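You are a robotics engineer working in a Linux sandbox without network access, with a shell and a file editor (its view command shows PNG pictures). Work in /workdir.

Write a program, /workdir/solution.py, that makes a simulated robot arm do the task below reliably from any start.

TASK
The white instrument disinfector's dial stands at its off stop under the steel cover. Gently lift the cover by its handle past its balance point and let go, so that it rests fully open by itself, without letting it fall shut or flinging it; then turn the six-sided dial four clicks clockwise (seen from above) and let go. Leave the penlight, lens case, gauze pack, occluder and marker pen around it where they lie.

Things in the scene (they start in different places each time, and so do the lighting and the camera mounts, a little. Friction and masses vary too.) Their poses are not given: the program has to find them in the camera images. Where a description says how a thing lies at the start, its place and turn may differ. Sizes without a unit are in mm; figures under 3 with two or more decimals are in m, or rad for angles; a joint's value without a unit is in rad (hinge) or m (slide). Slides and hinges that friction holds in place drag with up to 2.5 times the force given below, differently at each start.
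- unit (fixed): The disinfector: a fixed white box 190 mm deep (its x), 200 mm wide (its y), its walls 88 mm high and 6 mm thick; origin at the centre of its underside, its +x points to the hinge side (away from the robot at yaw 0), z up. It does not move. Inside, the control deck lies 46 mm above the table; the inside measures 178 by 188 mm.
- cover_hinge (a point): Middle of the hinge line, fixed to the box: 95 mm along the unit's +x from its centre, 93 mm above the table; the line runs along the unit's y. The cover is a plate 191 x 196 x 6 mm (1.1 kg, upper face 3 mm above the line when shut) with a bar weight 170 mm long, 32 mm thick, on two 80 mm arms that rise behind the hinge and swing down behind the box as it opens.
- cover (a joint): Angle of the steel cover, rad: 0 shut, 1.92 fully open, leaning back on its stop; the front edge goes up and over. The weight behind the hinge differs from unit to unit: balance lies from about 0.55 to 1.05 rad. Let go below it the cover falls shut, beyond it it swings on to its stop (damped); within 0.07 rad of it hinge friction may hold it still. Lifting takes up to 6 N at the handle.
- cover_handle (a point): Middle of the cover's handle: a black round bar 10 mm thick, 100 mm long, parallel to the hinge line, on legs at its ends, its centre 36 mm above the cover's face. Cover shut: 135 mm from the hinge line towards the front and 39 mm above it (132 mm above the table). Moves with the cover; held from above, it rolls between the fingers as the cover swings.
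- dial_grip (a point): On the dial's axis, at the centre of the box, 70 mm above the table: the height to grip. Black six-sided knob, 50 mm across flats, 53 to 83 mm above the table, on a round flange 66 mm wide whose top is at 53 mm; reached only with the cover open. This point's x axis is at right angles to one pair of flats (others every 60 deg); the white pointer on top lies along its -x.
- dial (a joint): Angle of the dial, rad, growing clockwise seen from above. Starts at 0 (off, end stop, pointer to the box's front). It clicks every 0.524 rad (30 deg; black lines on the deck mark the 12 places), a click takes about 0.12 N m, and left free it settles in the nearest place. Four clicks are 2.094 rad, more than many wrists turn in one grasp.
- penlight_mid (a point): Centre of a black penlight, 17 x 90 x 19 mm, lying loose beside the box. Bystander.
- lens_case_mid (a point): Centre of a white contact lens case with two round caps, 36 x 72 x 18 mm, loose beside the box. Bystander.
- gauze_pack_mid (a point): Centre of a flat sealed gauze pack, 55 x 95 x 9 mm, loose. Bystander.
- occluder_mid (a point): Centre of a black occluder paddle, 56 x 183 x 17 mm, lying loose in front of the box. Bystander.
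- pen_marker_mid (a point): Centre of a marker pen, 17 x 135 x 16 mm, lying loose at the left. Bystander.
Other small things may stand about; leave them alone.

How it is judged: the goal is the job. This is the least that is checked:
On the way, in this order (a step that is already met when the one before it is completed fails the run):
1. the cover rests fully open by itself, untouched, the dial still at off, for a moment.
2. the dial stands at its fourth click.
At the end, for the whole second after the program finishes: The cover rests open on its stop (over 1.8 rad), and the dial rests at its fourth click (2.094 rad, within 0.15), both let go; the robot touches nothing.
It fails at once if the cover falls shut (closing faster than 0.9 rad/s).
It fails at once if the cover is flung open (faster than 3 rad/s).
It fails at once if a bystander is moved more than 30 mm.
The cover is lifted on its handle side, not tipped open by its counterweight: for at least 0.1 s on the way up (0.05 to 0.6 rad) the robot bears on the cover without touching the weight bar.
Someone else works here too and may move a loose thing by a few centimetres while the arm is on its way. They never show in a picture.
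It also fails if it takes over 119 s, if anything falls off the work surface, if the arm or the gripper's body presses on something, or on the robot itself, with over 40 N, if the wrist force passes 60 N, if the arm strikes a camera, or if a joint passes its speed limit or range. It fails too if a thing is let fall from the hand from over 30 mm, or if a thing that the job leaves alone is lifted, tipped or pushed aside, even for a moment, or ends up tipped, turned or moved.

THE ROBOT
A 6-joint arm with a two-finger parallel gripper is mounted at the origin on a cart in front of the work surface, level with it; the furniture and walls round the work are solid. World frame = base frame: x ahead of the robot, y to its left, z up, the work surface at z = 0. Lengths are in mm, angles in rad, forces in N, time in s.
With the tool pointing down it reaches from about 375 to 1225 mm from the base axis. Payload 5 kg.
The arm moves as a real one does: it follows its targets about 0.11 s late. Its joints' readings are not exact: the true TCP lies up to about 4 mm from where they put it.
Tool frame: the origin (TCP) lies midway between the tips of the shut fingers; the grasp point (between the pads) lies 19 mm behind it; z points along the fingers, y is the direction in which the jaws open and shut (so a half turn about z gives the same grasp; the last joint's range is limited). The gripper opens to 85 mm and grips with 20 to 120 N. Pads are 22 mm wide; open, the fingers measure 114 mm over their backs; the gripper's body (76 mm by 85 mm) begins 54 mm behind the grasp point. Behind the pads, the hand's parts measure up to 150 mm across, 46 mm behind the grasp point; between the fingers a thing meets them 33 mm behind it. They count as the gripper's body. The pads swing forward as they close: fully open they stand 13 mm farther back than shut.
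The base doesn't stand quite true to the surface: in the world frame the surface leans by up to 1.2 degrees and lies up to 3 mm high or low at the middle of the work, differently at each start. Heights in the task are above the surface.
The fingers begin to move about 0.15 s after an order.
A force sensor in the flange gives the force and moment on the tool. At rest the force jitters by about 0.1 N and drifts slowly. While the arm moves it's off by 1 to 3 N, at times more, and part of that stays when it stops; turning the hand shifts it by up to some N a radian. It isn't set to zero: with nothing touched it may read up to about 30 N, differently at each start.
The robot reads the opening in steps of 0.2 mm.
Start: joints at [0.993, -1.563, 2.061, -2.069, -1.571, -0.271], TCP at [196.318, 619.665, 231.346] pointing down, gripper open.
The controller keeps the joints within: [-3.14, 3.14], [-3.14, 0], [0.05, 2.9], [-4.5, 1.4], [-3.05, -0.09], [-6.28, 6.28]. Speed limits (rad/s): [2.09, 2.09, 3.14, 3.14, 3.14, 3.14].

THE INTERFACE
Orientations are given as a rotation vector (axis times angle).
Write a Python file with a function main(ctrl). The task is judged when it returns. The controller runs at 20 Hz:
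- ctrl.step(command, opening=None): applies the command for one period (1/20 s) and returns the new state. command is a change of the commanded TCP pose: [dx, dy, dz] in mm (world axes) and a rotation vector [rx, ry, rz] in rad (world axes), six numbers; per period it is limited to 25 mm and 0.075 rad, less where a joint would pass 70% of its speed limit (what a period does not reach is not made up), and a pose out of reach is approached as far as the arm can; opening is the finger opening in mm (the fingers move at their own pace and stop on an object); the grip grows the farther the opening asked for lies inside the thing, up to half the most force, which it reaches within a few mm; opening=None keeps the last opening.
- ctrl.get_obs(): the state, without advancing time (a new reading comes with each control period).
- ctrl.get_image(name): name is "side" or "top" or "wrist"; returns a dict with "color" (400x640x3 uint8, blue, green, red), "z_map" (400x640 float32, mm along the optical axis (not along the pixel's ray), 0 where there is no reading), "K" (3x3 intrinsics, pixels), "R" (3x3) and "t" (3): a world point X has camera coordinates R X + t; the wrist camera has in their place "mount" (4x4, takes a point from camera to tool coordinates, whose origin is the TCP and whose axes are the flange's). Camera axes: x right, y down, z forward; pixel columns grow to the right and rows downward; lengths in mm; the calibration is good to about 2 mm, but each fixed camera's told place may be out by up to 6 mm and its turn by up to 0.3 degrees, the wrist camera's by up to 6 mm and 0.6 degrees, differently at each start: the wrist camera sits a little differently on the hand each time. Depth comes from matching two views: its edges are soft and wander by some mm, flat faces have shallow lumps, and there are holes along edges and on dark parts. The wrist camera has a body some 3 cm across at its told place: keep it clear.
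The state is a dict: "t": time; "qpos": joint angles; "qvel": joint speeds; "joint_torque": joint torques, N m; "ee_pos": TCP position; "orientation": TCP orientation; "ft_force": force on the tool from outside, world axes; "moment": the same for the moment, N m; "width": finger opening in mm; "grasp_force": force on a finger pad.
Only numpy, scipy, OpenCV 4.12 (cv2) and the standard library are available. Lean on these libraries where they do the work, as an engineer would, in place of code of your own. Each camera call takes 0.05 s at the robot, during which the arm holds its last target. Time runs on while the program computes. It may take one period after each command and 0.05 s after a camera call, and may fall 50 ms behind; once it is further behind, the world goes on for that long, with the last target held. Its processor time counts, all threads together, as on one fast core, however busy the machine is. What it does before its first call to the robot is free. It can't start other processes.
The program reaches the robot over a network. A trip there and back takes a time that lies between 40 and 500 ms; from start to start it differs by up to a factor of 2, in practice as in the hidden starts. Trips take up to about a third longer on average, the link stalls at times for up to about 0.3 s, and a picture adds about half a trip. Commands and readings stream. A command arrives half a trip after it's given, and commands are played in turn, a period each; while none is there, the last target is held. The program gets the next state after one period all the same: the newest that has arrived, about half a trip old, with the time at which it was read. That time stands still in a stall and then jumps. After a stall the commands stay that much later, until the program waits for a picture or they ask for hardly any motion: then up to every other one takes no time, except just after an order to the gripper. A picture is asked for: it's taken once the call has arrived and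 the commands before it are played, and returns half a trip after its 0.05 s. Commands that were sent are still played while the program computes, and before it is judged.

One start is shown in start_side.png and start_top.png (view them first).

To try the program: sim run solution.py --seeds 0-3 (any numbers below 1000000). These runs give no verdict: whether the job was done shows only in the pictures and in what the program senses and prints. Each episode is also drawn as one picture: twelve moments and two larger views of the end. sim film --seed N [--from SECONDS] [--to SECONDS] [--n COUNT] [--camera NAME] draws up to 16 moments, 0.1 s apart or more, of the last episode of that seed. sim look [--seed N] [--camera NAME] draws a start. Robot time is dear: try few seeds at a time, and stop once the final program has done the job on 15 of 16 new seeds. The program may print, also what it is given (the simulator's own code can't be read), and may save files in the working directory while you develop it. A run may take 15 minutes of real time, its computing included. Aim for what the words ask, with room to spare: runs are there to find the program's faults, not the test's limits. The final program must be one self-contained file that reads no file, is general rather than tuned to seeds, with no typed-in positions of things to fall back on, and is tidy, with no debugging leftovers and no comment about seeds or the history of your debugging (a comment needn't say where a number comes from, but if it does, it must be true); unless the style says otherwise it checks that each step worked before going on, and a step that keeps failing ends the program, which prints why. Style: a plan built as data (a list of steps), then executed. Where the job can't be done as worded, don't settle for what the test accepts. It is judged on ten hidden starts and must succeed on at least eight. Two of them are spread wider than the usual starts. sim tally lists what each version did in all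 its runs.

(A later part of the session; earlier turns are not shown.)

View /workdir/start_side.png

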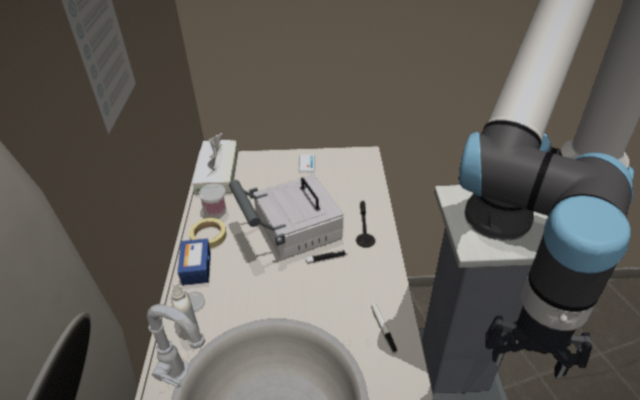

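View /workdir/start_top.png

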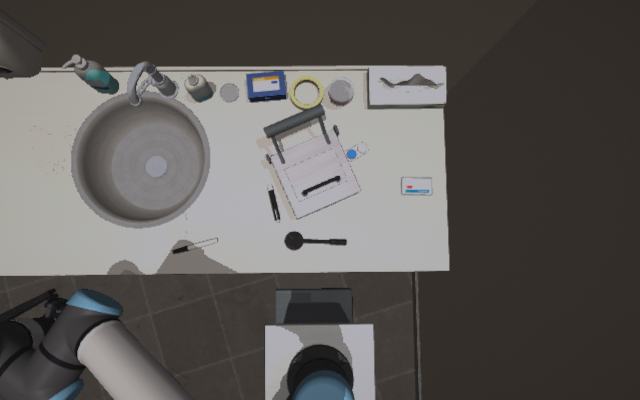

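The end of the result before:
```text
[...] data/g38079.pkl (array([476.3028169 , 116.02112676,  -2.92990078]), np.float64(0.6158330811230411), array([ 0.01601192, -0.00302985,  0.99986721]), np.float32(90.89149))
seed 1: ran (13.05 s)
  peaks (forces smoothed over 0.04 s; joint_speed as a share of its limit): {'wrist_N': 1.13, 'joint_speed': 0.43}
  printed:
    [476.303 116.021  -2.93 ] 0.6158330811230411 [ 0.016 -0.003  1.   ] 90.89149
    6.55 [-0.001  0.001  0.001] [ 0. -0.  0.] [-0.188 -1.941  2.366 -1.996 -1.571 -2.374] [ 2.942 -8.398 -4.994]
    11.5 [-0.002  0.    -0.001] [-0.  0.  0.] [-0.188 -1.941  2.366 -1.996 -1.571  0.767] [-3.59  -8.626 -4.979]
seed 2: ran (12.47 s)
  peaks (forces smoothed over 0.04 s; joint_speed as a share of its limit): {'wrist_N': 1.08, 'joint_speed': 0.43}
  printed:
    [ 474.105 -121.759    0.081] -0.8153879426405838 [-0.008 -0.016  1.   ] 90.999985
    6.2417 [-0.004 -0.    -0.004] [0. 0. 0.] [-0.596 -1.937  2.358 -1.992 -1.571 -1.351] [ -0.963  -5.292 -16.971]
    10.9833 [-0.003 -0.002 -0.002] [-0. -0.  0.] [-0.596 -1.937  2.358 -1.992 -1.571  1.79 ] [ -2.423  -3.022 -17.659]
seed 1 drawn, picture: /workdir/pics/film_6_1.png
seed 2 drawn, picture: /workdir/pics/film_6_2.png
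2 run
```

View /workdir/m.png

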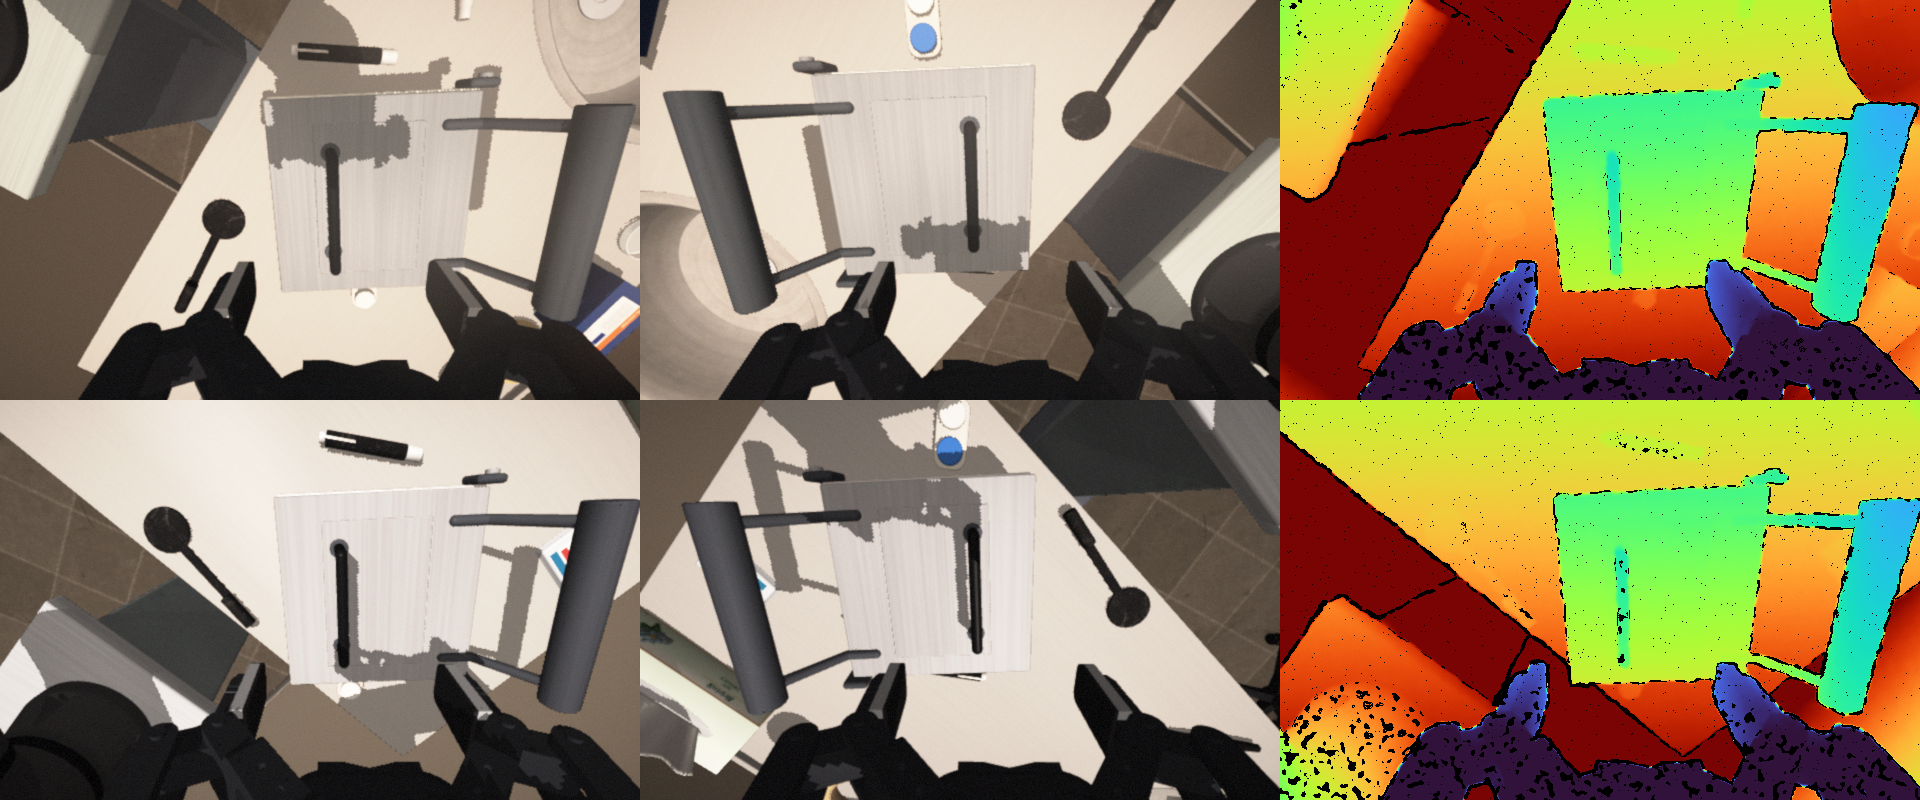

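```bash
cd /workdir; cat > base.py <<'E'
import cv2
import numpy as np
from scipy import ndimage
from scipy.spatial.transform import Rotation as Rot

PERIOD = 0.05
X, Y, Z = np.eye(3)
FACE_HEIGHT = 96.0
HINGE = np.array([95.0, 0.0, 93.0])
HANDLE = np.array([-40.0, 0.0, 132.0])
HANDLE_THICKNESS = 10.0

class StepFailed(Exception):
    pass

def unit(v):
    return v / np.linalg.norm(v)

class Pose:
    def __init__(self, pos, rot):
        self.pos, self.rot = np.array(pos, float), rot
    def __mul__(self, other):
        return Pose(self.to_world(other.pos), self.rot * other.rot)
    def to_world(self, points):
        return self.rot.apply(points) + self.pos
    def to_local(self, points):
        return self.rot.apply(points - self.pos, inverse=True)
    def moved(self, shift=(0, 0, 0), turn=(0, 0, 0)):
        return Pose(self.pos + shift, Rot.from_rotvec(turn) * self.rot)

def frame_from(origin, x_axis, normal):
    y_axis = unit(np.cross(normal, x_axis))
    return Pose(origin, Rot.from_matrix(np.c_[np.cross(y_axis, normal), y_axis, normal]))

class View:
    def __init__(self, image, tool=None):
        self.gray = cv2.cvtColor(image["color"], cv2.COLOR_BGR2GRAY).astype(np.float32)
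        self.depth, self.K = image["z_map"], image["K"]
        if "mount" in image:
            mount = image["mount"]
            self.camera = tool * Pose(mount[:3, 3], Rot.from_matrix(mount[:3, :3]))
        else:
            self.camera = Pose(-image["R"].T @ image["t"], Rot.from_matrix(image["R"].T))
    def cloud(self, stride=1):
        v, u = np.array(np.nonzero(self.depth[::stride, ::stride] > 0)) * stride
        rays = np.c_[u, v, np.ones(len(u))] @ np.linalg.inv(self.K).T
        return self.camera.to_world(rays * self.depth[v, u, None])
    def brightness(self, points):
        pixels = self.camera.to_local(points.reshape(-1, 3)) @ self.K.T
        u, v = pixels[:, :2].T / pixels[:, 2]
        return ndimage.map_coordinates(self.gray, [v, u], order=1, mode="nearest").reshape(points.shape[:-1])
    def plan(self, frame, xs, ys, height):
        x, y = np.meshgrid(xs, ys)
        grid = np.stack([x, y, np.full_like(x, height)], -1)
        return self.brightness(frame.to_world(grid.reshape(-1, 3))).reshape(x.shape)

def fit_plane(points):
    A = np.c_[points[:, :2], np.ones(len(points))]
    keep = np.ones(len(points), bool)
    for _ in range(5):
        coef = np.linalg.lstsq(A[keep], points[keep, 2], rcond=None)[0]
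        miss = points[:, 2] - A @ coef
        keep = abs(miss) < 2.5 * miss[keep].std()
    return coef

def find_box(view):
    points = view.cloud()
    points = points[(points[:, 0] > 250) & (points[:, 2] > -25) & (points[:, 2] < 220)]
    table = fit_plane(points[points[:, 2] < 20][::8])
    height = points[:, 2] - points[:, :2] @ table[:2] - table[2]
    cell = 5.0
    level = points[abs(height - FACE_HEIGHT) < 14, :2]
    corner = level.min(0) - 4 * cell
    index = ((level - corner) / cell).astype(int)
    grid = np.zeros(index.max(0) + 5, np.uint8)
    grid[tuple(index.T)] = 1
    grid = cv2.morphologyEx(grid, cv2.MORPH_CLOSE, np.ones((5, 5), np.uint8))
    inset = cv2.distanceTransform(grid, cv2.DIST_L2, 5) * cell
    if not 70 < inset.max() < 115:
        raise StepFailed("no flat top of the cover's size in the top view")
    centre = corner + cell * (np.array(ndimage.center_of_mass(inset > 0.8 * inset.max())) + 0.5)
    away = np.linalg.norm(points[:, :2] - centre, axis=1)
    weight = points[(abs(height - 168) < 18) & (away > 100) & (away < 190), :2]
    if len(weight) < 50:
        raise StepFailed("no weight bar beside the cover in the top view")
    back = np.r_[(np.median(weight, axis=0) - centre), 0]
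    return frame_from(np.r_[centre, centre @ table[:2] + table[2]], back, unit(np.r_[-table[:2], 1]))

def measure_box(view, box):
    points = box.to_local(view.cloud(2))
    points = points[(abs(points[:, 0] + 15) < 60) & (abs(points[:, 1]) < 125) & (abs(points[:, 2] - FACE_HEIGHT) < 20)]
    if len(points) < 1000:
        raise StepFailed("the cover is not in the wrist view")
    face = fit_plane(points[abs(points[:, 1]) < 75])
    on_face = abs(points[:, 2] - points[:, :2] @ face[:2] - face[2]) < 3
    middle = np.percentile(points[on_face, 1], [0.5, 99.5]).mean()
    normal = unit(np.r_[-face[:2], 1])
    box = box * frame_from(np.array([0, middle, face[2] + face[1] * middle]) - FACE_HEIGHT * normal, X, normal)
    pitch = 0.25
    xs, ys = HANDLE[0] + np.arange(-35, 35, pitch), np.arange(-36.0, 37)
    slope = ndimage.gaussian_filter(np.log(view.plan(box, xs, ys, HANDLE[2]) + 20), (1, 2), order=(0, 1)) / pitch
    half = int(HANDLE_THICKNESS / 2 / pitch)
    rise, fall = np.maximum(slope[:, 2 * half:], 0), np.maximum(-slope[:, :-2 * half], 0)
    found = np.c_[xs[half:-half][np.argmax(rise * fall, axis=1)], ys]
    dx, dy, x0, y0 = cv2.fitLine(found.astype(np.float32), cv2.DIST_HUBER, 0.3, 0.01, 0.001).ravel()
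    miss = abs(found[:, 0] - x0 - (ys - y0) * dx / dy)
    if np.mean(miss < 1) < 0.7:
        raise StepFailed("no straight dark bar on the cover")
    back = unit(np.array([1, -dx / dy, 0]))
    return box * frame_from(np.array([x0 - y0 * dx / dy, 0, 0]) - HANDLE[0] * back, back, Z)

def mean_pose(poses):
    return Pose(np.mean([p.pos for p in poses], axis=0), Rot.concatenate([p.rot for p in poses]).mean())
E
cat > t1.py <<'E'
from base import *
import pickle,glob,time
np.set_printoptions(precision=3,suppress=True)
def tool(o): return Pose(o['ee_pos'],Rot.from_rotvec(o['orientation']))
for f in glob.glob('data/g*'):
    b=find_box(View(pickle.load(open(f,'rb'))['top']));print(f,b.pos,b.rot.as_euler('xyz'))
for f in glob.glob('data/e*'):
    d=pickle.load(open(f,'rb'));t=time.time();b=find_box(View(d['top']));print(f,b.pos,b.rot.as_euler('xyz'),time.time()-t)
    for it in range(2):
        t=time.time();bs=[measure_box(View(d[k][0],tool(d[k][1])),b) for k in 'ab'];b=mean_pose(bs)
        for q in bs+[b]: print('  ',q.pos,q.rot.as_euler('xyz'))
        print(time.time()-t)
E
python3 t1.py
```

```text
data/g44843.pkl [581.455  32.053   7.945] [ 0.009 -0.004  0.145]
data/g39821.pkl [583.276 -22.805   1.616] [ 0.    -0.022  0.02 ]
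data/g49548.pkl [ 474.021 -121.265    0.409] [ 0.016  0.005 -0.817]
data/g38079.pkl [476.635 115.988  -3.045] [0.01  0.011 0.617]
data/e38079.pkl [476.635 115.988  -3.045] [0.01  0.011 0.617] 0.019462108612060547
   [478.656 105.035   5.02 ] [-0.003  0.009  0.657]
   [484.261 113.235   5.128] [0.008 0.    0.657]
   [481.459 109.135   5.074] [0.003 0.005 0.657]
0.010272502899169922
   [479.261 104.49    5.075] [0.    0.008 0.657]
   [484.272 113.211   5.149] [ 0.01  -0.     0.657]
   [481.766 108.851   5.112] [0.005 0.004 0.657]
0.009386062622070312
data/e49548.pkl [ 474.021 -121.265    0.409] [ 0.016  0.005 -0.817] 0.01813054084777832
   [ 473.457 -131.618   -0.049] [ 0.006 -0.014 -0.772]
   [ 475.345 -122.744   -0.571] [ 0.011 -0.002 -0.77 ]
   [ 474.401 -127.181   -0.31 ] [ 0.008 -0.008 -0.771]
0.010006427764892578
   [ 472.623 -132.264   -0.063] [ 0.007 -0.013 -0.771]
   [ 474.843 -122.742   -0.621] [ 0.012  0.001 -0.772]
   [ 473.733 -127.503   -0.342] [ 0.01  -0.006 -0.772]
0.009392738342285156
```

```bash
cd /workdir; cat > t2.py <<'E'
from base import *
import pickle,glob,time
np.set_printoptions(precision=1,suppress=True)
I=Pose([0,0,0],Rot.identity())
ims=[]
for f in sorted(glob.glob('data/g*')+glob.glob('data/e*')):
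    d=pickle.load(open(f,'rb'))
    for im in ([d['wrist']] if 'wrist' in d else [d['a'][0],d['b'][0]]):
        P=View(im,I).cloud();P=P[(P[:,2]<20)&(abs(P[:,0])<30)&(abs(P[:,1])<70)]
        print(f,[np.percentile(P[(P[:,1]*s>30)&(P[:,2]>-40),2],[90,95,99]) for s in(1,-1)],[np.median(P[(P[:,1]*s>30)&(P[:,2]>-40)],0) for s in(1,-1)])
    img=np.zeros((400,900,3),np.uint8)
    for p in P: 
        cv2.circle(img,(int(300+p[1]*4),int(80-p[2]*4)),0,(255,255,255));cv2.circle(img,(int(750+p[0]*4),int(80-p[2]*4)),0,(255,255,255))
    cv2.line(img,(0,132),(900,132),(0,0,255));cv2.putText(img,f,(0,20),0,.6,(0,255,0))
    ims.append(img)
cv2.imwrite('m.png',np.vstack([np.hstack(ims[i:i+2]) for i in(0,2,4)]))
E
python3 t2.py
```

View /workdir/m.png

```text
data/e38079.pkl [array([-18. , -12.8,   5.7]), array([-19.1, -14.2,   4. ])] [array([  2.5,  39.5, -30.1]), array([  4. , -48.1, -30.7])]
data/e38079.pkl [array([-18.5, -12.2,   3.4]), array([-17.4, -10.7,  11.8])] [array([  2.5,  39.6, -30.2]), array([  4. , -48.5, -30.4])]
data/e49548.pkl [array([-17.8, -14.4,  -3.3]), array([-17.3, -10.1,   6.3])] [array([  0.4,  44.5, -29.7]), array([  2.3, -43.8, -28.7])]
data/e49548.pkl [array([-16.8, -12.5,   3.5]), array([-17.5, -11.9,  -1. ])] [array([  0.2,  44.6, -29.6]), array([  2.2, -43.7, -29.4])]
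data/g38079.pkl [array([-18.9, -14.1,   1.1]), array([-19.9, -14.3,  -0.2])] [array([  2.5,  39.6, -29.8]), array([  4.1, -48. , -30.4])]
data/g39821.pkl [array([-19.3, -15.1,  -4.7]), array([-19.6, -12.6,   6.1])] [array([  6. ,  44.1, -29.3]), array([  7. , -44.7, -31.4])]
data/g44843.pkl [array([-18.7, -13.8,   3.3]), array([-18.3, -13.5,   5.2])] [array([  2.1,  45.7, -29.5]), array([  3.1, -43.1, -30.4])]
data/g49548.pkl [array([-17.7, -14.3,   1.5]), array([-17.9, -11.8,   1.8])] [array([ -0. ,  44.5, -29.4]), array([  2.4, -43.9, -29.7])]
```

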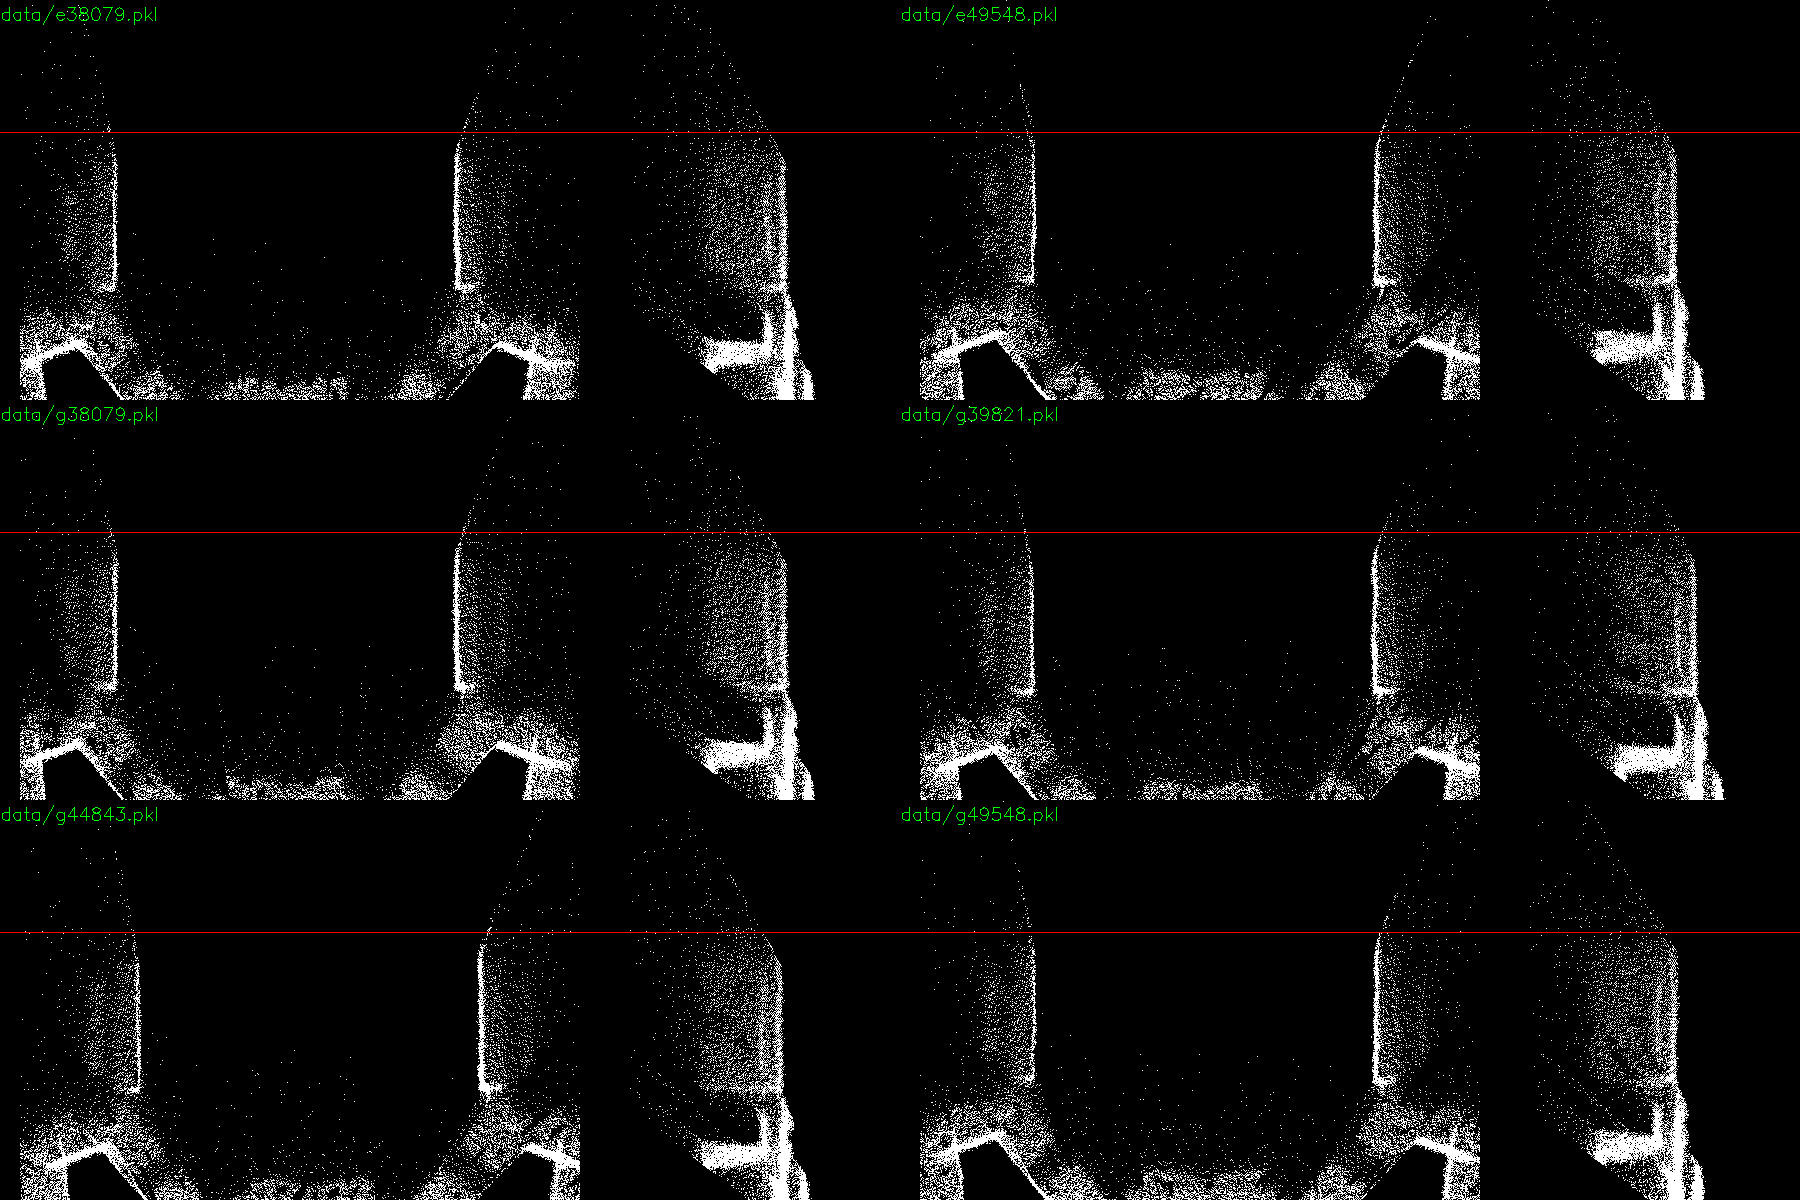

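```bash
cd /workdir; cat > arm.py <<'E'

class Arm:
    def __init__(self, ctrl):
        self.ctrl = ctrl
        self.obs = ctrl.get_obs()
        self.target = self.pose
        self.zero = self.obs["ft_force"].copy()
    @property
    def pose(self):
        return Pose(self.obs["ee_pos"], Rot.from_rotvec(self.obs["orientation"]))
    @property
    def force(self):
        return self.obs["ft_force"] - self.zero
    def send(self, pose, opening=None):
        turn = (pose.rot * self.target.rot.inv()).as_rotvec()
        self.obs = self.ctrl.step(np.r_[pose.pos - self.target.pos, turn], opening)
        self.target = pose
        LOG.append((TAG[0],self.obs,pose.pos,self.force))
    def follow(self, path, seconds, opening=None):
        for s in (1 - np.cos(np.linspace(0, np.pi, int(np.ceil(seconds / PERIOD)) + 1)[1:])) / 2:
            self.send(path(s), opening)
    def move(self, goal, speed=150.0, turn=None, opening=None):
        start = self.target
        if turn is None:
            turn = (goal.rot * start.rot.inv()).as_rotvec()
        shift = goal.pos - start.pos
        seconds = max(np.linalg.norm(shift) / speed, np.linalg.norm(turn) / 0.85, 0.4)
        self.follow(lambda s: start.moved(s * shift, s * turn), seconds, opening)
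    def wait(self, seconds, opening=None):
        until = self.obs["t"] + seconds
        while self.obs["t"] < until:
            self.send(self.target, opening)
    def settle(self):
        self.ctrl.get_image("wrist")
        self.obs = self.ctrl.get_obs()
        self.wait(0.3)
    def look(self, camera):
        self.wait(0.4)
        image = self.ctrl.get_image(camera)
        self.obs = self.ctrl.get_obs()
        PICS.append((TAG[0],camera,image,self.obs))
        return View(image, self.pose)

def hand(box, point, heading, tilt=0.0, depth=0.0):
    rot = Rot.from_euler("xzy", [np.pi, heading, tilt])
    return box * Pose(point + depth * rot.apply(Z), rot)

def handle_at(angle):
    return HINGE + Rot.from_rotvec(angle * Y).apply(HANDLE - HINGE)
E
cat > e2m.py <<'E'
import pickle
LOG=[];PICS=[];TAG=['']
def main(ctrl):
    np.set_printoptions(precision=2,suppress=True,linewidth=200)
    try: run(ctrl)
    finally: pickle.dump((LOG,PICS),open(f'data/r{int(abs(PICS[0][2]["t"][0])*1000)}.pkl','wb'))
def run(ctrl):
    arm=Arm(ctrl);box=find_box(arm.look('top'))
    H=np.pi/2
    def rep(s): 
        print(s,'t',round(arm.obs['t'],2),'F',box.rot.inv().apply(arm.force),'w',arm.obs['width'],'g',round(arm.obs['grasp_force'],1),'err',box.rot.inv().apply(arm.pose.pos-arm.target.pos));TAG[0]=s
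    arm.move(arm.target.moved(60*Z))
    arm.move(hand(box,HANDLE+150*Z,H),200)
    arm.move(hand(box,HANDLE+100*Z,H));a=arm.look('wrist')
    arm.move(arm.target,turn=-np.pi*box.rot.apply(Z));b=arm.look('wrist')
    for i in range(2): box=mean_pose([measure_box(v,box) for v in(a,b)])
    print(box.pos,box.rot.as_euler('xyz'))
    arm.move(hand(box,HANDLE+25*Z,-H),opening=36);arm.settle();arm.zero=arm.obs['ft_force'].copy();rep('hover')
    arm.move(hand(box,HANDLE,-H,depth=16),40);arm.settle();rep('down');arm.zero=arm.obs['ft_force'].copy()
    for w in(16,12,10,9,8):
        arm.wait(.1,w);arm.settle();rep(f'w{w}')
    p=arm.target
    for d in(.5,-.5,0):
        arm.move(p.moved(box.rot.apply(X)*d));arm.settle();rep(f'x{d}')
    END=1.35;TILT=.3
    for a0,a1 in((0,.15),(.15,.45),(.45,.75),(.75,1.05),(1.05,END)):
        def path(s):
            a=a0+s*(a1-a0);return hand(box,handle_at(a),-H,TILT*a/END,16)
        arm.follow(path,1.5);arm.settle();rep(f'a{a1}')
        if np.linalg.norm(arm.force)>30: return
    arm.look('side');arm.look('wrist')
    arm.wait(.1,17);arm.settle();rep('loose')
    arm.move(arm.target.moved(box.rot.apply([55,0,85])),170);arm.settle();rep('away')
    arm.wait(1);arm.look('top');arm.look('side')
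    arm.move(hand(box,np.array([0,0,330.]),-H),opening=85)
    arm.move(hand(box,np.array([0,0,170.]),-H));arm.look('wrist')
    arm.move(arm.target,turn=np.pi*box.rot.apply(Z));arm.look('wrist');rep('end')
    PICS.append(('box',box.pos,box.rot.as_rotvec(),None))
E
cat base.py arm.py e2m.py > e2.py; sim run e2.py --seeds 3
```

```text
seed 3: ran (51.97 s)
  peaks (forces smoothed over 0.04 s; joint_speed as a share of its limit): {'wrist_N': 28.93, 'joint_speed': 0.42}
  printed:
    [591.25 -20.87   4.1 ] [ 0.   -0.03  0.04]
    hover t 12.43 F [0. 0. 0.] w 35.964000000000006 g 0.0 err [ 0. -0. -0.]
    down t 14.39 F [-0.12  0.34  0.34] w 35.964000000000006 g 0.0 err [-0.  0. -0.]
    w16 t 15.39 F [0.11 0.08 0.05] w 15.984000000000002 g 0.0 err [ 0. -0. -0.]
    w12 t 16.4 F [ 0.01 -0.13  0.07] w 11.988 g 0.0 err [ 0. -0. -0.]
    w10 t 17.39 F [ 1.49  0.17 -1.07] w 9.99 g 0.7 err [ 0.07 -0.01  0.02]
    w9 t 18.44 F [ 1.51  0.5  -0.46] w 9.324 g 15.3 err [ 0.11 -0.01  0.06]
    w8 t 19.48 F [0.75 0.5  1.09] w 8.658000000000001 g 33.2 err [ 0.11 -0.01  0.09]
    x0.5 t 20.73 F [-9.79  0.64 10.69] w 8.658000000000001 g 34.2 err [-0.25 -0.01  0.04]
    x-0.5 t 21.94 F [ 9.99 -0.6  -6.91] w 8.658000000000001 g 32.6 err [ 0.49 -0.08  0.2 ]
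    x0 t 23.27 F [0.7  0.23 1.3 ] w 8.658000000000001 g 33.5 err [ 0.11 -0.01  0.09]
    a0.15 t 25.68 F [  7.39  -1.93 -10.31] w 8.658000000000001 g 32.4 err [ 0.02 -0.02 -0.2 ]
    a0.45 t 28.06 F [-0.29 -2.79 -5.99] w 8.658000000000001 g 32.2 err [-0.36 -0.01 -0.37]
    a0.75 t 30.43 F [-12.06   1.17  16.11] w 8.658000000000001 g 33.4 err [-0.23 -0.04  0.44]
    a1.05 t 32.77 F [-4.45  1.89 12.65] w 8.658000000000001 g 33.2 err [ 0.3  -0.02  0.74]
    a1.35 t 35.13 F [ 1.17  1.03 -0.29] w 8.658000000000001 g 32.9 err [-0.    0.1  -0.01]
    loose t 38.11 F [ 3.58 -0.1  -1.8 ] w 17.094 g 2.0 err [0.26 0.   0.07]
    away t 39.64 F [ 0.17  0.03 -0.14] w 17.094 g 0.0 err [ 0. -0. -0.]
    end t 50.52 F [ 1.31  1.55 -0.22] w 85.02600000000001 g 0.0 err [ 0. -0. -0.]
seed 3 drawn, picture: /workdir/pics/film_7_3.png
1 run
```

View /workdir/pics/film_7_3.png

```bash
cd /workdir; python3 -c "
import pickle,glob,cv2,numpy as np
np.set_printoptions(precision=1,suppress=True)
L,P=pickle.load(open('data/r39821.pkl','rb'))
ims=[p[2]['color'] for p in P[3:-1]]
cv2.imwrite('m.png',np.vstack([np.hstack(ims[i:i+2]) for i in(0,2,4)]))
for tag,o,p,F in L:
    if tag in('x0','a0.15','a0.45','a0.75','a1.05') and int(o['t']*20)%3==0 or tag in('a1.35','loose'): print(tag,round(o['t'],2),o['ee_pos'],F,round(o['width'],1),round(o['grasp_force'],1))
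"; sim film --seed 3 --from 37.8 --to 39.6 --n 16 --camera side
```

View /workdir/m.png

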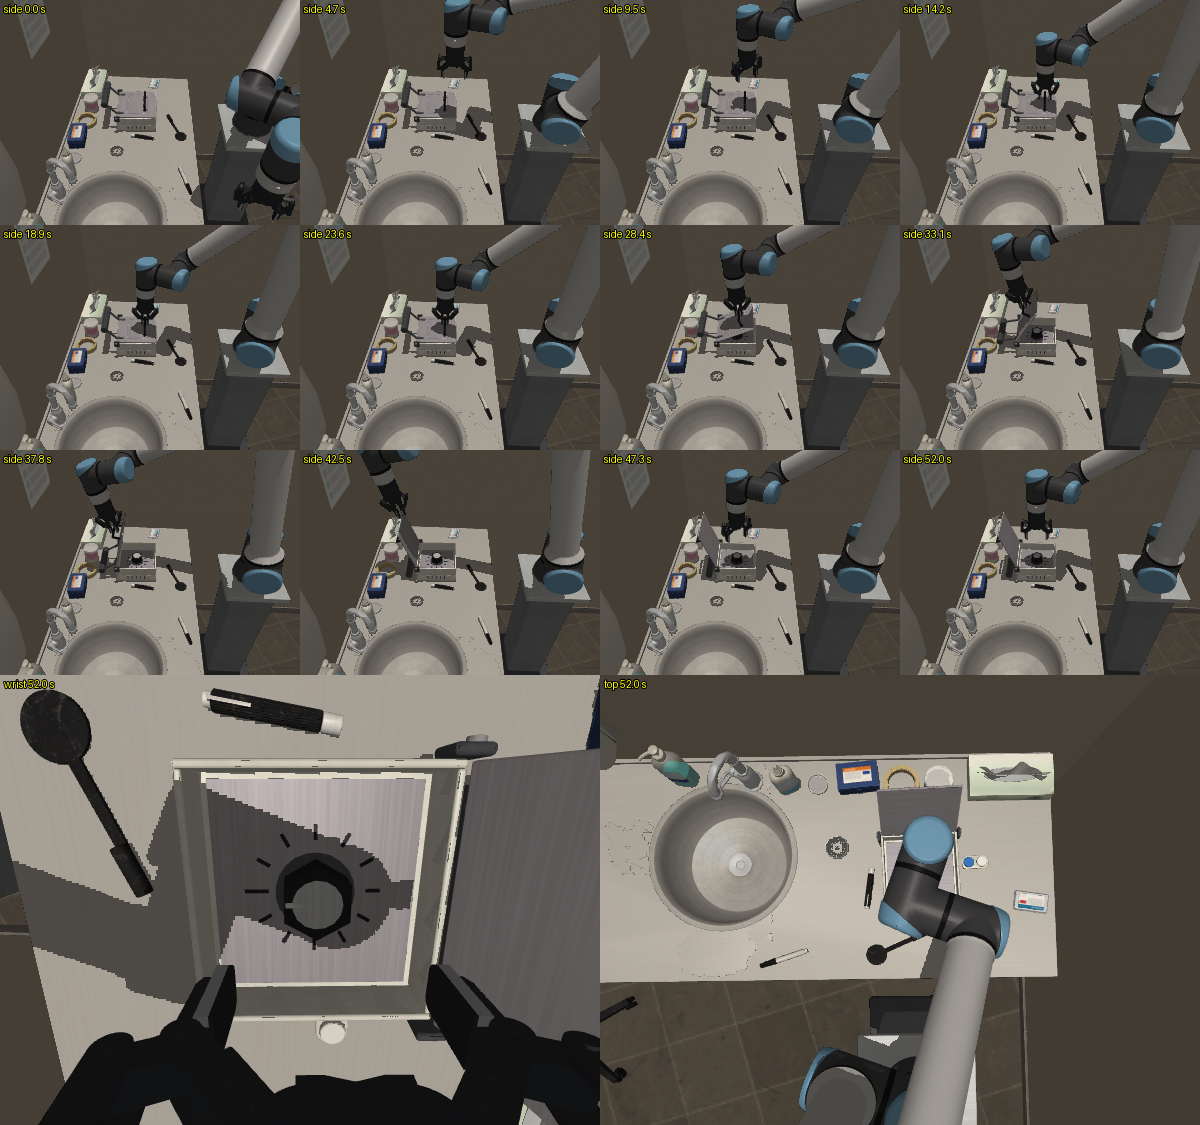

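```text
x0 23.41 [547.7 -22.6 118.8] [0.6 0.3 1.3] 8.7 33.5
x0 23.57 [547.7 -22.6 118.8] [0.7 0.3 1.2] 8.7 33.5
x0 23.72 [547.7 -22.6 118.9] [ 1.8 -0.2 -1.3] 8.7 33.2
x0 23.74 [547.6 -22.6 118.9] [ 2.8 -0.5 -3.2] 8.7 33.0
x0 23.88 [547.7 -22.6 119.4] [ 3.8 -1.3 -5.2] 8.7 32.8
x0 24.02 [548.1 -22.6 120.9] [ 4.7 -1.2 -6. ] 8.7 32.7
x0 24.18 [548.6 -22.6 123.1] [ 4.8 -1.5 -7.2] 8.7 32.7
x0 24.32 [549.4 -22.6 125.9] [ 5.4 -1.2 -7.8] 8.7 32.6
x0 24.47 [550.3 -22.5 128.8] [ 6.  -2.2 -8.5] 8.7 32.5
x0 24.62 [551.2 -22.5 131.7] [ 6.9 -1.9 -9.4] 8.7 32.5
x0 25.39 [553.7 -22.4 138.5] [  7.8  -1.5 -10.1] 8.7 32.4
x0 25.5 [553.7 -22.4 138.5] [  7.7  -1.6 -10.1] 8.7 32.4
x0 25.68 [553.7 -22.4 138.5] [  7.8  -1.6 -10.1] 8.7 32.4
a0.15 25.84 [553.7 -22.4 138.5] [  7.9  -1.5 -10.2] 8.7 32.4
a0.15 26.12 [553.8 -22.4 138.5] [  8.   -1.5 -10.3] 8.7 32.4
a0.15 26.25 [554.  -22.4 139.2] [  8.1  -1.8 -10.9] 8.7 32.3
a0.15 26.44 [555.4 -22.4 142.5] [  7.9  -1.7 -11. ] 8.7 32.3
a0.15 26.57 [556.9 -22.3 146. ] [  7.2  -2.7 -10.5] 8.7 32.2
a0.15 26.73 [559.4 -22.2 151.1] [  4.8  -3.1 -12.7] 8.7 32.0
a0.15 26.88 [562.5 -22.1 156.9] [  5.6  -2.8 -10.2] 8.7 32.1
a0.15 27.02 [565.6 -22.  162. ] [  3.5  -3.  -10.1] 8.7 32.0
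a0.15 27.19 [569.1 -21.9 167.3] [ 1.7 -3.  -8.5] 8.7 32.1
a0.15 27.78 [574.2 -21.8 174.2] [ 0.  -2.7 -6. ] 8.7 32.2
a0.15 27.9 [574.2 -21.8 174.2] [-0.1 -2.9 -6.1] 8.7 32.2
a0.15 27.94 [574.2 -21.8 174.2] [-0.1 -2.9 -6. ] 8.7 32.2
a0.15 28.06 [574.2 -21.8 174.2] [-0.  -2.8 -6. ] 8.7 32.2
a0.45 28.21 [574.2 -21.8 174.2] [ 0.  -3.1 -5.9] 8.7 32.2
a0.45 28.36 [574.2 -21.8 174.2] [-0.2 -2.8 -5.9] 8.7 32.2
a0.45 28.51 [574.2 -21.8 174.2] [ 0.2 -2.8 -6.1] 8.7 32.1
a0.45 28.65 [574.8 -21.7 175. ] [-0.4 -3.1 -6.3] 8.7 32.1
a0.45 28.69 [575.2 -21.7 175.5] [-1.2 -2.4 -4.8] 8.7 32.2
a0.45 28.81 [576.8 -21.7 177.4] [-2.5 -2.6 -4.2] 8.7 32.2
a0.45 28.95 [579.6 -21.6 180.6] [-5.2 -3.2 -1.4] 8.7 32.4
a0.45 29.12 [583.9 -21.4 185.3] [-9.6 -2.3  1.6] 8.7 32.6
a0.45 29.4 [592.9 -21.1 193.7] [-13.9  -0.4   9.6] 8.7 33.0
a0.45 30.17 [604.7 -20.7 202.9] [-12.6   0.7  15.8] 8.7 33.4
a0.45 30.32 [604.7 -20.7 202.9] [-12.7   0.6  15.9] 8.7 33.4
a0.75 30.46 [604.7 -20.7 202.9] [-12.6   0.6  15.8] 8.7 33.4
a0.75 30.62 [604.8 -20.7 202.9] [-12.5   0.7  15.9] 8.7 33.4
a0.75 30.75 [604.8 -20.7 202.9] [-12.5   0.7  15.7] 8.7 33.4
a0.75 31.07 [606.5 -20.7 204.1] [-14.1   0.7  17.9] 8.7 33.6
a0.75 31.22 [609.4 -20.6 206. ] [-15.1   1.6  18.6] 8.7 33.6
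a0.75 31.36 [613.6 -20.4 208.5] [-14.3   1.8  19.7] 8.7 33.8
a0.75 31.38 [614.4 -20.4 209. ] [-14.    2.5  20.4] 8.7 33.7
a0.75 31.52 [619.3 -20.2 211.7] [-14.    3.4  22.3] 8.7 33.8
a0.75 31.68 [625.2 -20.  214.5] [-12.2   3.3  22.9] 8.7 33.8
a0.75 31.81 [630.4 -19.9 216.6] [-7.3  2.1 14.3] 8.7 33.0
a0.75 32.58 [642.5 -19.4 220.6] [-4.9  1.5 12.7] 8.7 33.2
a0.75 32.73 [642.5 -19.4 220.6] [-5.   1.6 12.6] 8.7 33.2
a1.05 32.88 [642.5 -19.4 220.6] [-5.   1.7 12.6] 8.7 33.2
a1.05 33.02 [642.5 -19.4 220.6] [-4.9  1.9 12.6] 8.7 33.2
a1.05 33.17 [642.5 -19.4 220.6] [-5.   1.7 12.5] 8.7 33.2
a1.05 33.19 [642.5 -19.4 220.6] [-5.3  1.5 12.3] 8.7 33.2
a1.05 33.32 [643.  -19.4 220.7] [-3.1  1.1  7.3] 8.7 32.6
a1.05 33.48 [645.3 -19.3 221.3] [-1.8  1.4  9.1] 8.7 33.0
a1.05 33.62 [649.3 -19.1 222.2] [-3.6  2.  10.1] 8.7 33.1
a1.05 33.77 [654.2 -19.  223.2] [-2.4  1.   8.1] 8.7 33.1
a1.05 33.92 [660.3 -18.7 224.1] [-0.9  1.2  5.2] 8.7 33.0
a1.05 34.22 [672.1 -18.3 225.2] [ 1.4  1.4 -0.5] 8.7 32.6
a1.05 34.95 [682.8 -17.9 225.2] [ 1.2  1.4 -0.1] 8.7 32.9
a1.05 35.13 [682.8 -17.9 225.2] [ 1.1  1.1 -0.2] 8.7 32.9
a1.35 35.17 [682.8 -17.9 225.2] [ 1.1  1.3 -0.1] 8.7 32.9
a1.35 35.23 [682.8 -17.9 225.2] [1.1 1.2 0.1] 8.7 32.9
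a1.35 35.27 [682.8 -17.9 225.2] [ 1.1  1.2 -0.1] 8.7 32.9
a1.35 35.33 [682.8 -17.9 225.1] [ 1.   1.1 -0.1] 8.7 32.9
a1.35 35.38 [682.8 -17.9 225.2] [ 1.1  1.1 -0.1] 8.7 32.9
a1.35 35.43 [682.8 -17.9 225.2] [ 1.   1.2 -0.2] 8.7 32.9
a1.35 35.48 [682.8 -17.9 225.2] [ 1.1  1.1 -0.1] 8.7 32.9
a1.35 35.53 [682.8 -17.9 225.2] [ 0.8  1.3 -0.1] 8.7 32.9
a1.35 36.13 [682.8 -17.9 225.2] [ 1.2  1.  -0.1] 8.7 32.9
a1.35 36.19 [682.8 -17.9 225.2] [ 1.1  1.2 -0.2] 8.7 32.9
a1.35 36.23 [682.8 -17.9 225.2] [ 1.1  1.1 -0.1] 8.7 32.9
a1.35 36.28 [682.8 -17.9 225.2] [ 0.9  1.1 -0. ] 8.7 32.9
a1.35 36.35 [682.8 -17.9 225.2] [1.1 1.2 0.1] 8.7 32.9
a1.35 36.38 [682.8 -17.9 225.2] [ 1.   1.1 -0.1] 8.7 32.9
a1.35 36.45 [682.8 -17.9 225.2] [ 1.2  1.1 -0. ] 8.7 32.9
a1.35 36.48 [682.8 -17.9 225.2] [ 1.   1.3 -0.1] 8.7 32.9
a1.35 36.53 [682.8 -17.9 225.2] [ 1.1  1.2 -0.2] 8.7 32.9
a1.35 37.15 [682.8 -17.9 225.2] [ 1.1  1.2 -0. ] 8.7 32.9
a1.35 37.21 [682.8 -17.9 225.2] [ 1.   1.2 -0.1] 8.7 32.9
a1.35 37.82 [683.1 -17.9 225.2] [ 3.6  0.2 -1.6] 17.1 2.0
a1.35 37.88 [683.1 -17.9 225.2] [ 3.6 -0.  -1.5] 17.1 2.0
a1.35 37.92 [683.1 -18.  225.3] [ 3.7  0.1 -1.6] 17.1 2.0
a1.35 37.97 [683.1 -17.9 225.2] [ 3.6  0.1 -1.5] 17.1 2.0
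a1.35 38.02 [683.1 -17.9 225.2] [ 3.7 -0.1 -1.5] 17.1 2.0
a1.35 38.07 [683.1 -17.9 225.2] [ 3.8 -0.1 -1.6] 17.1 2.0
a1.35 38.11 [683.1 -17.9 225.2] [ 3.6  0.  -1.7] 17.1 2.0
loose 38.16 [683.1 -18.  225.2] [ 3.7  0.2 -1.5] 17.1 2.0
loose 38.19 [683.1 -17.9 225.2] [ 3.5  0.1 -1.7] 17.1 2.0
loose 38.25 [683.1 -17.9 225.2] [ 3.7  0.1 -1.4] 17.1 2.0
loose 38.33 [683.1 -17.9 225.2] [ 3.6  0.1 -1.8] 17.1 2.0
loose 38.38 [683.1 -17.9 225.2] [ 3.6 -0.  -1.7] 17.1 2.0
loose 38.41 [683.1 -17.9 225.2] [ 3.5  0.3 -1.6] 17.1 2.0
loose 38.46 [683.1 -17.9 225.2] [ 3.7  0.3 -1.6] 17.1 2.0
loose 38.52 [683.1 -17.9 225.3] [ 3.5 -0.3 -2.4] 17.1 2.0
loose 38.54 [683.1 -17.9 225.4] [ 2.9 -0.5 -4.6] 17.1 2.0
loose 38.62 [684.3 -17.8 227.5] [ 1.5 -0.3 -5.3] 17.1 1.7
loose 38.67 [686.3 -17.7 230.9] [ 1.6 -0.4 -5.6] 17.1 1.6
loose 38.72 [690.  -17.6 237. ] [ 1.7  0.1 -5.2] 17.1 1.4
loose 39.34 [735.1 -16.3 311.9] [ 0.5 -0.  -0.3] 17.1 0.0
loose 39.37 [735.1 -16.3 311.9] [ 0.1  0.  -0.2] 17.1 0.0
loose 39.43 [735.1 -16.3 311.9] [ 0.2 -0.3 -0.3] 17.1 0.0
loose 39.47 [735.1 -16.2 311.9] [ 0.1 -0.1 -0.6] 17.1 0.0
loose 39.52 [735.  -16.3 311.9] [ 0.1 -0.1 -0.4] 17.1 0.0
loose 39.58 [735.  -16.2 311.9] [ 0.2 -0.2 -0.2] 17.1 0.0
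loose 39.64 [735.  -16.2 311.9] [ 0.2  0.  -0.1] 17.1 0.0
picture: /workdir/pics/part_0_3.png
```

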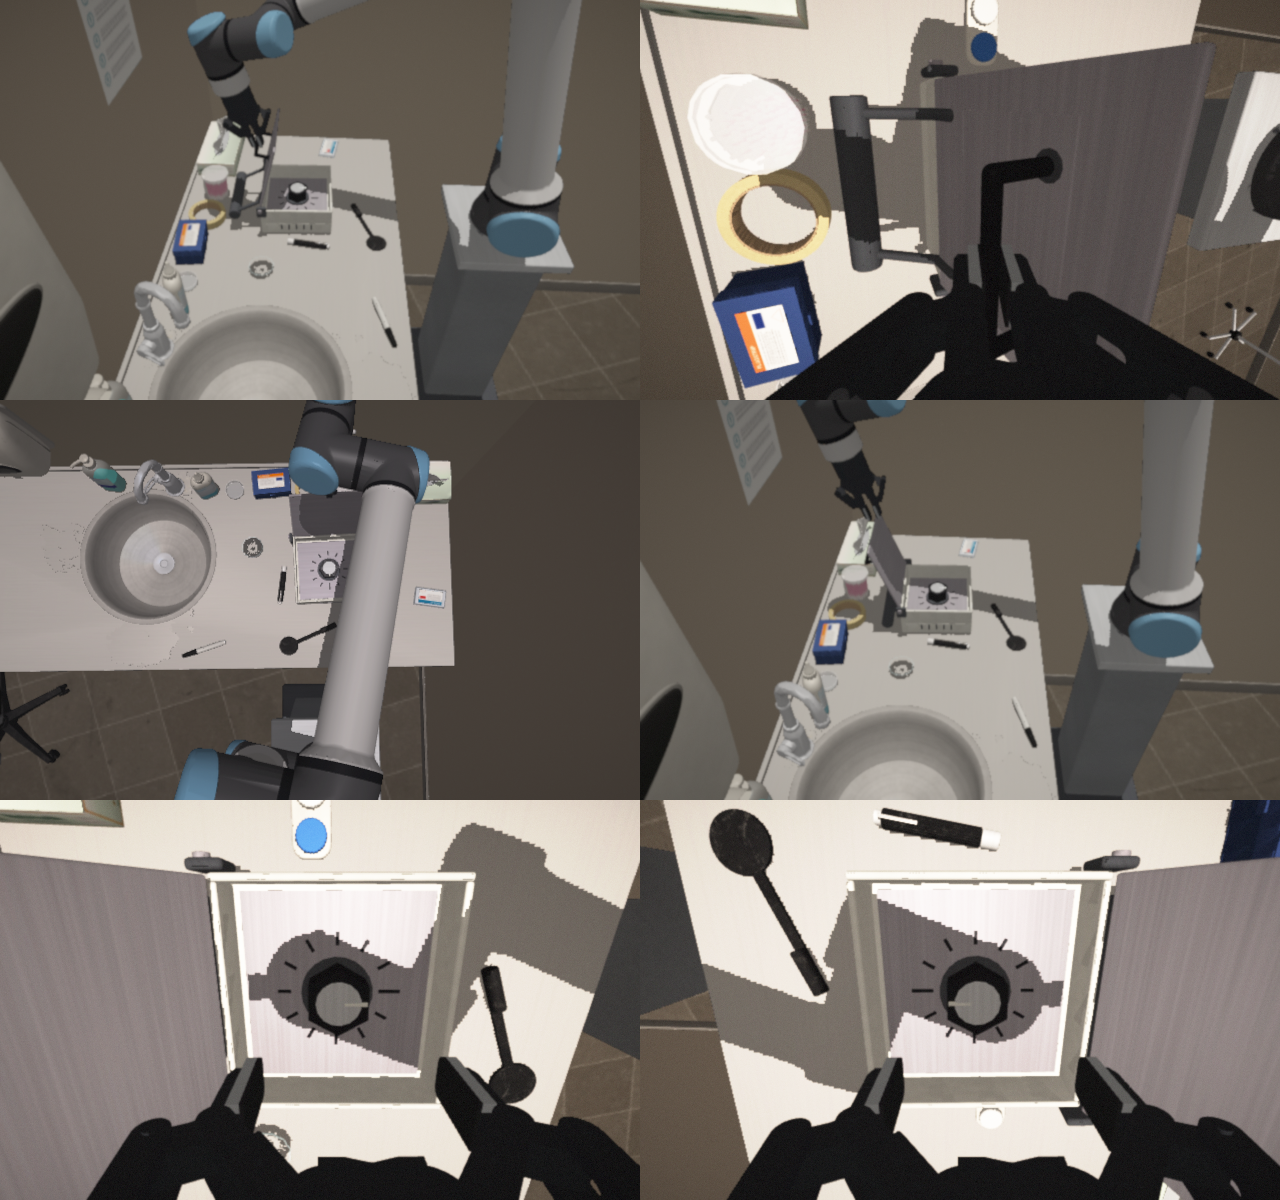

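View /workdir/pics/part_0_3.png

```bash
cd /workdir; cat > t3.py <<'E'
from base import *
import pickle
L,P=pickle.load(open('data/r39821.pkl','rb'))
box=Pose(P[-1][1],Rot.from_rotvec(P[-1][2]))
def tool(o): return Pose(o['ee_pos'],Rot.from_rotvec(o['orientation']))
ims=[]
for p in P[-3:-1]:
    v=View(p[2],tool(p[3]));xs=np.arange(-60,60,.2)
    g=v.plan(box,xs,xs,84);g=cv2.cvtColor(np.clip(g*2,0,255).astype(np.uint8),8)
    for r in(20,25,29): cv2.ellipse(g,(300,300),(r*5,r*5),0,60,70,(0,0,255))
    ims.append(g)
    Q=box.to_local(v.cloud());r=np.hypot(Q[:,0],Q[:,1]);print(np.median(Q[r<12,2]),np.median(Q[(r>55)&(r<70),2]))
    C=Q[(Q[:,2]>120)&(Q[:,2]<260)&(abs(Q[:,1])<80)&(Q[:,0]>60)];print(len(C),np.percentile(np.arctan2(C[:,2]-93,95-C[:,0]),[10,50,90]))
cv2.imwrite('m.png',np.hstack(ims))
E
python3 t3.py
```

View /workdir/m.png

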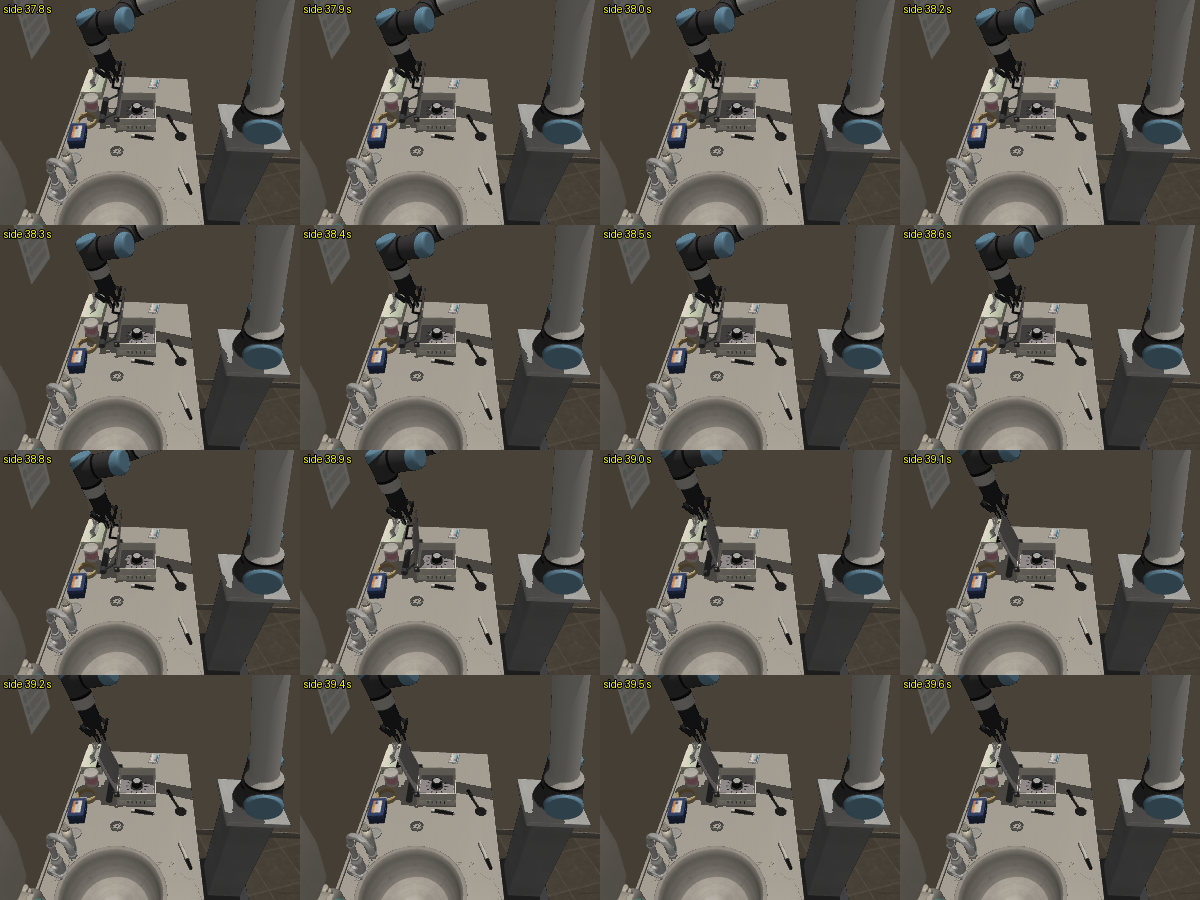

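```text
248.52737268490716 236.20412164013018
54418 [1.84530612 1.89735228 1.91018252]
248.77433237488782 236.60760663344826
37704 [1.38617315 1.90811268 1.9240834 ]
```

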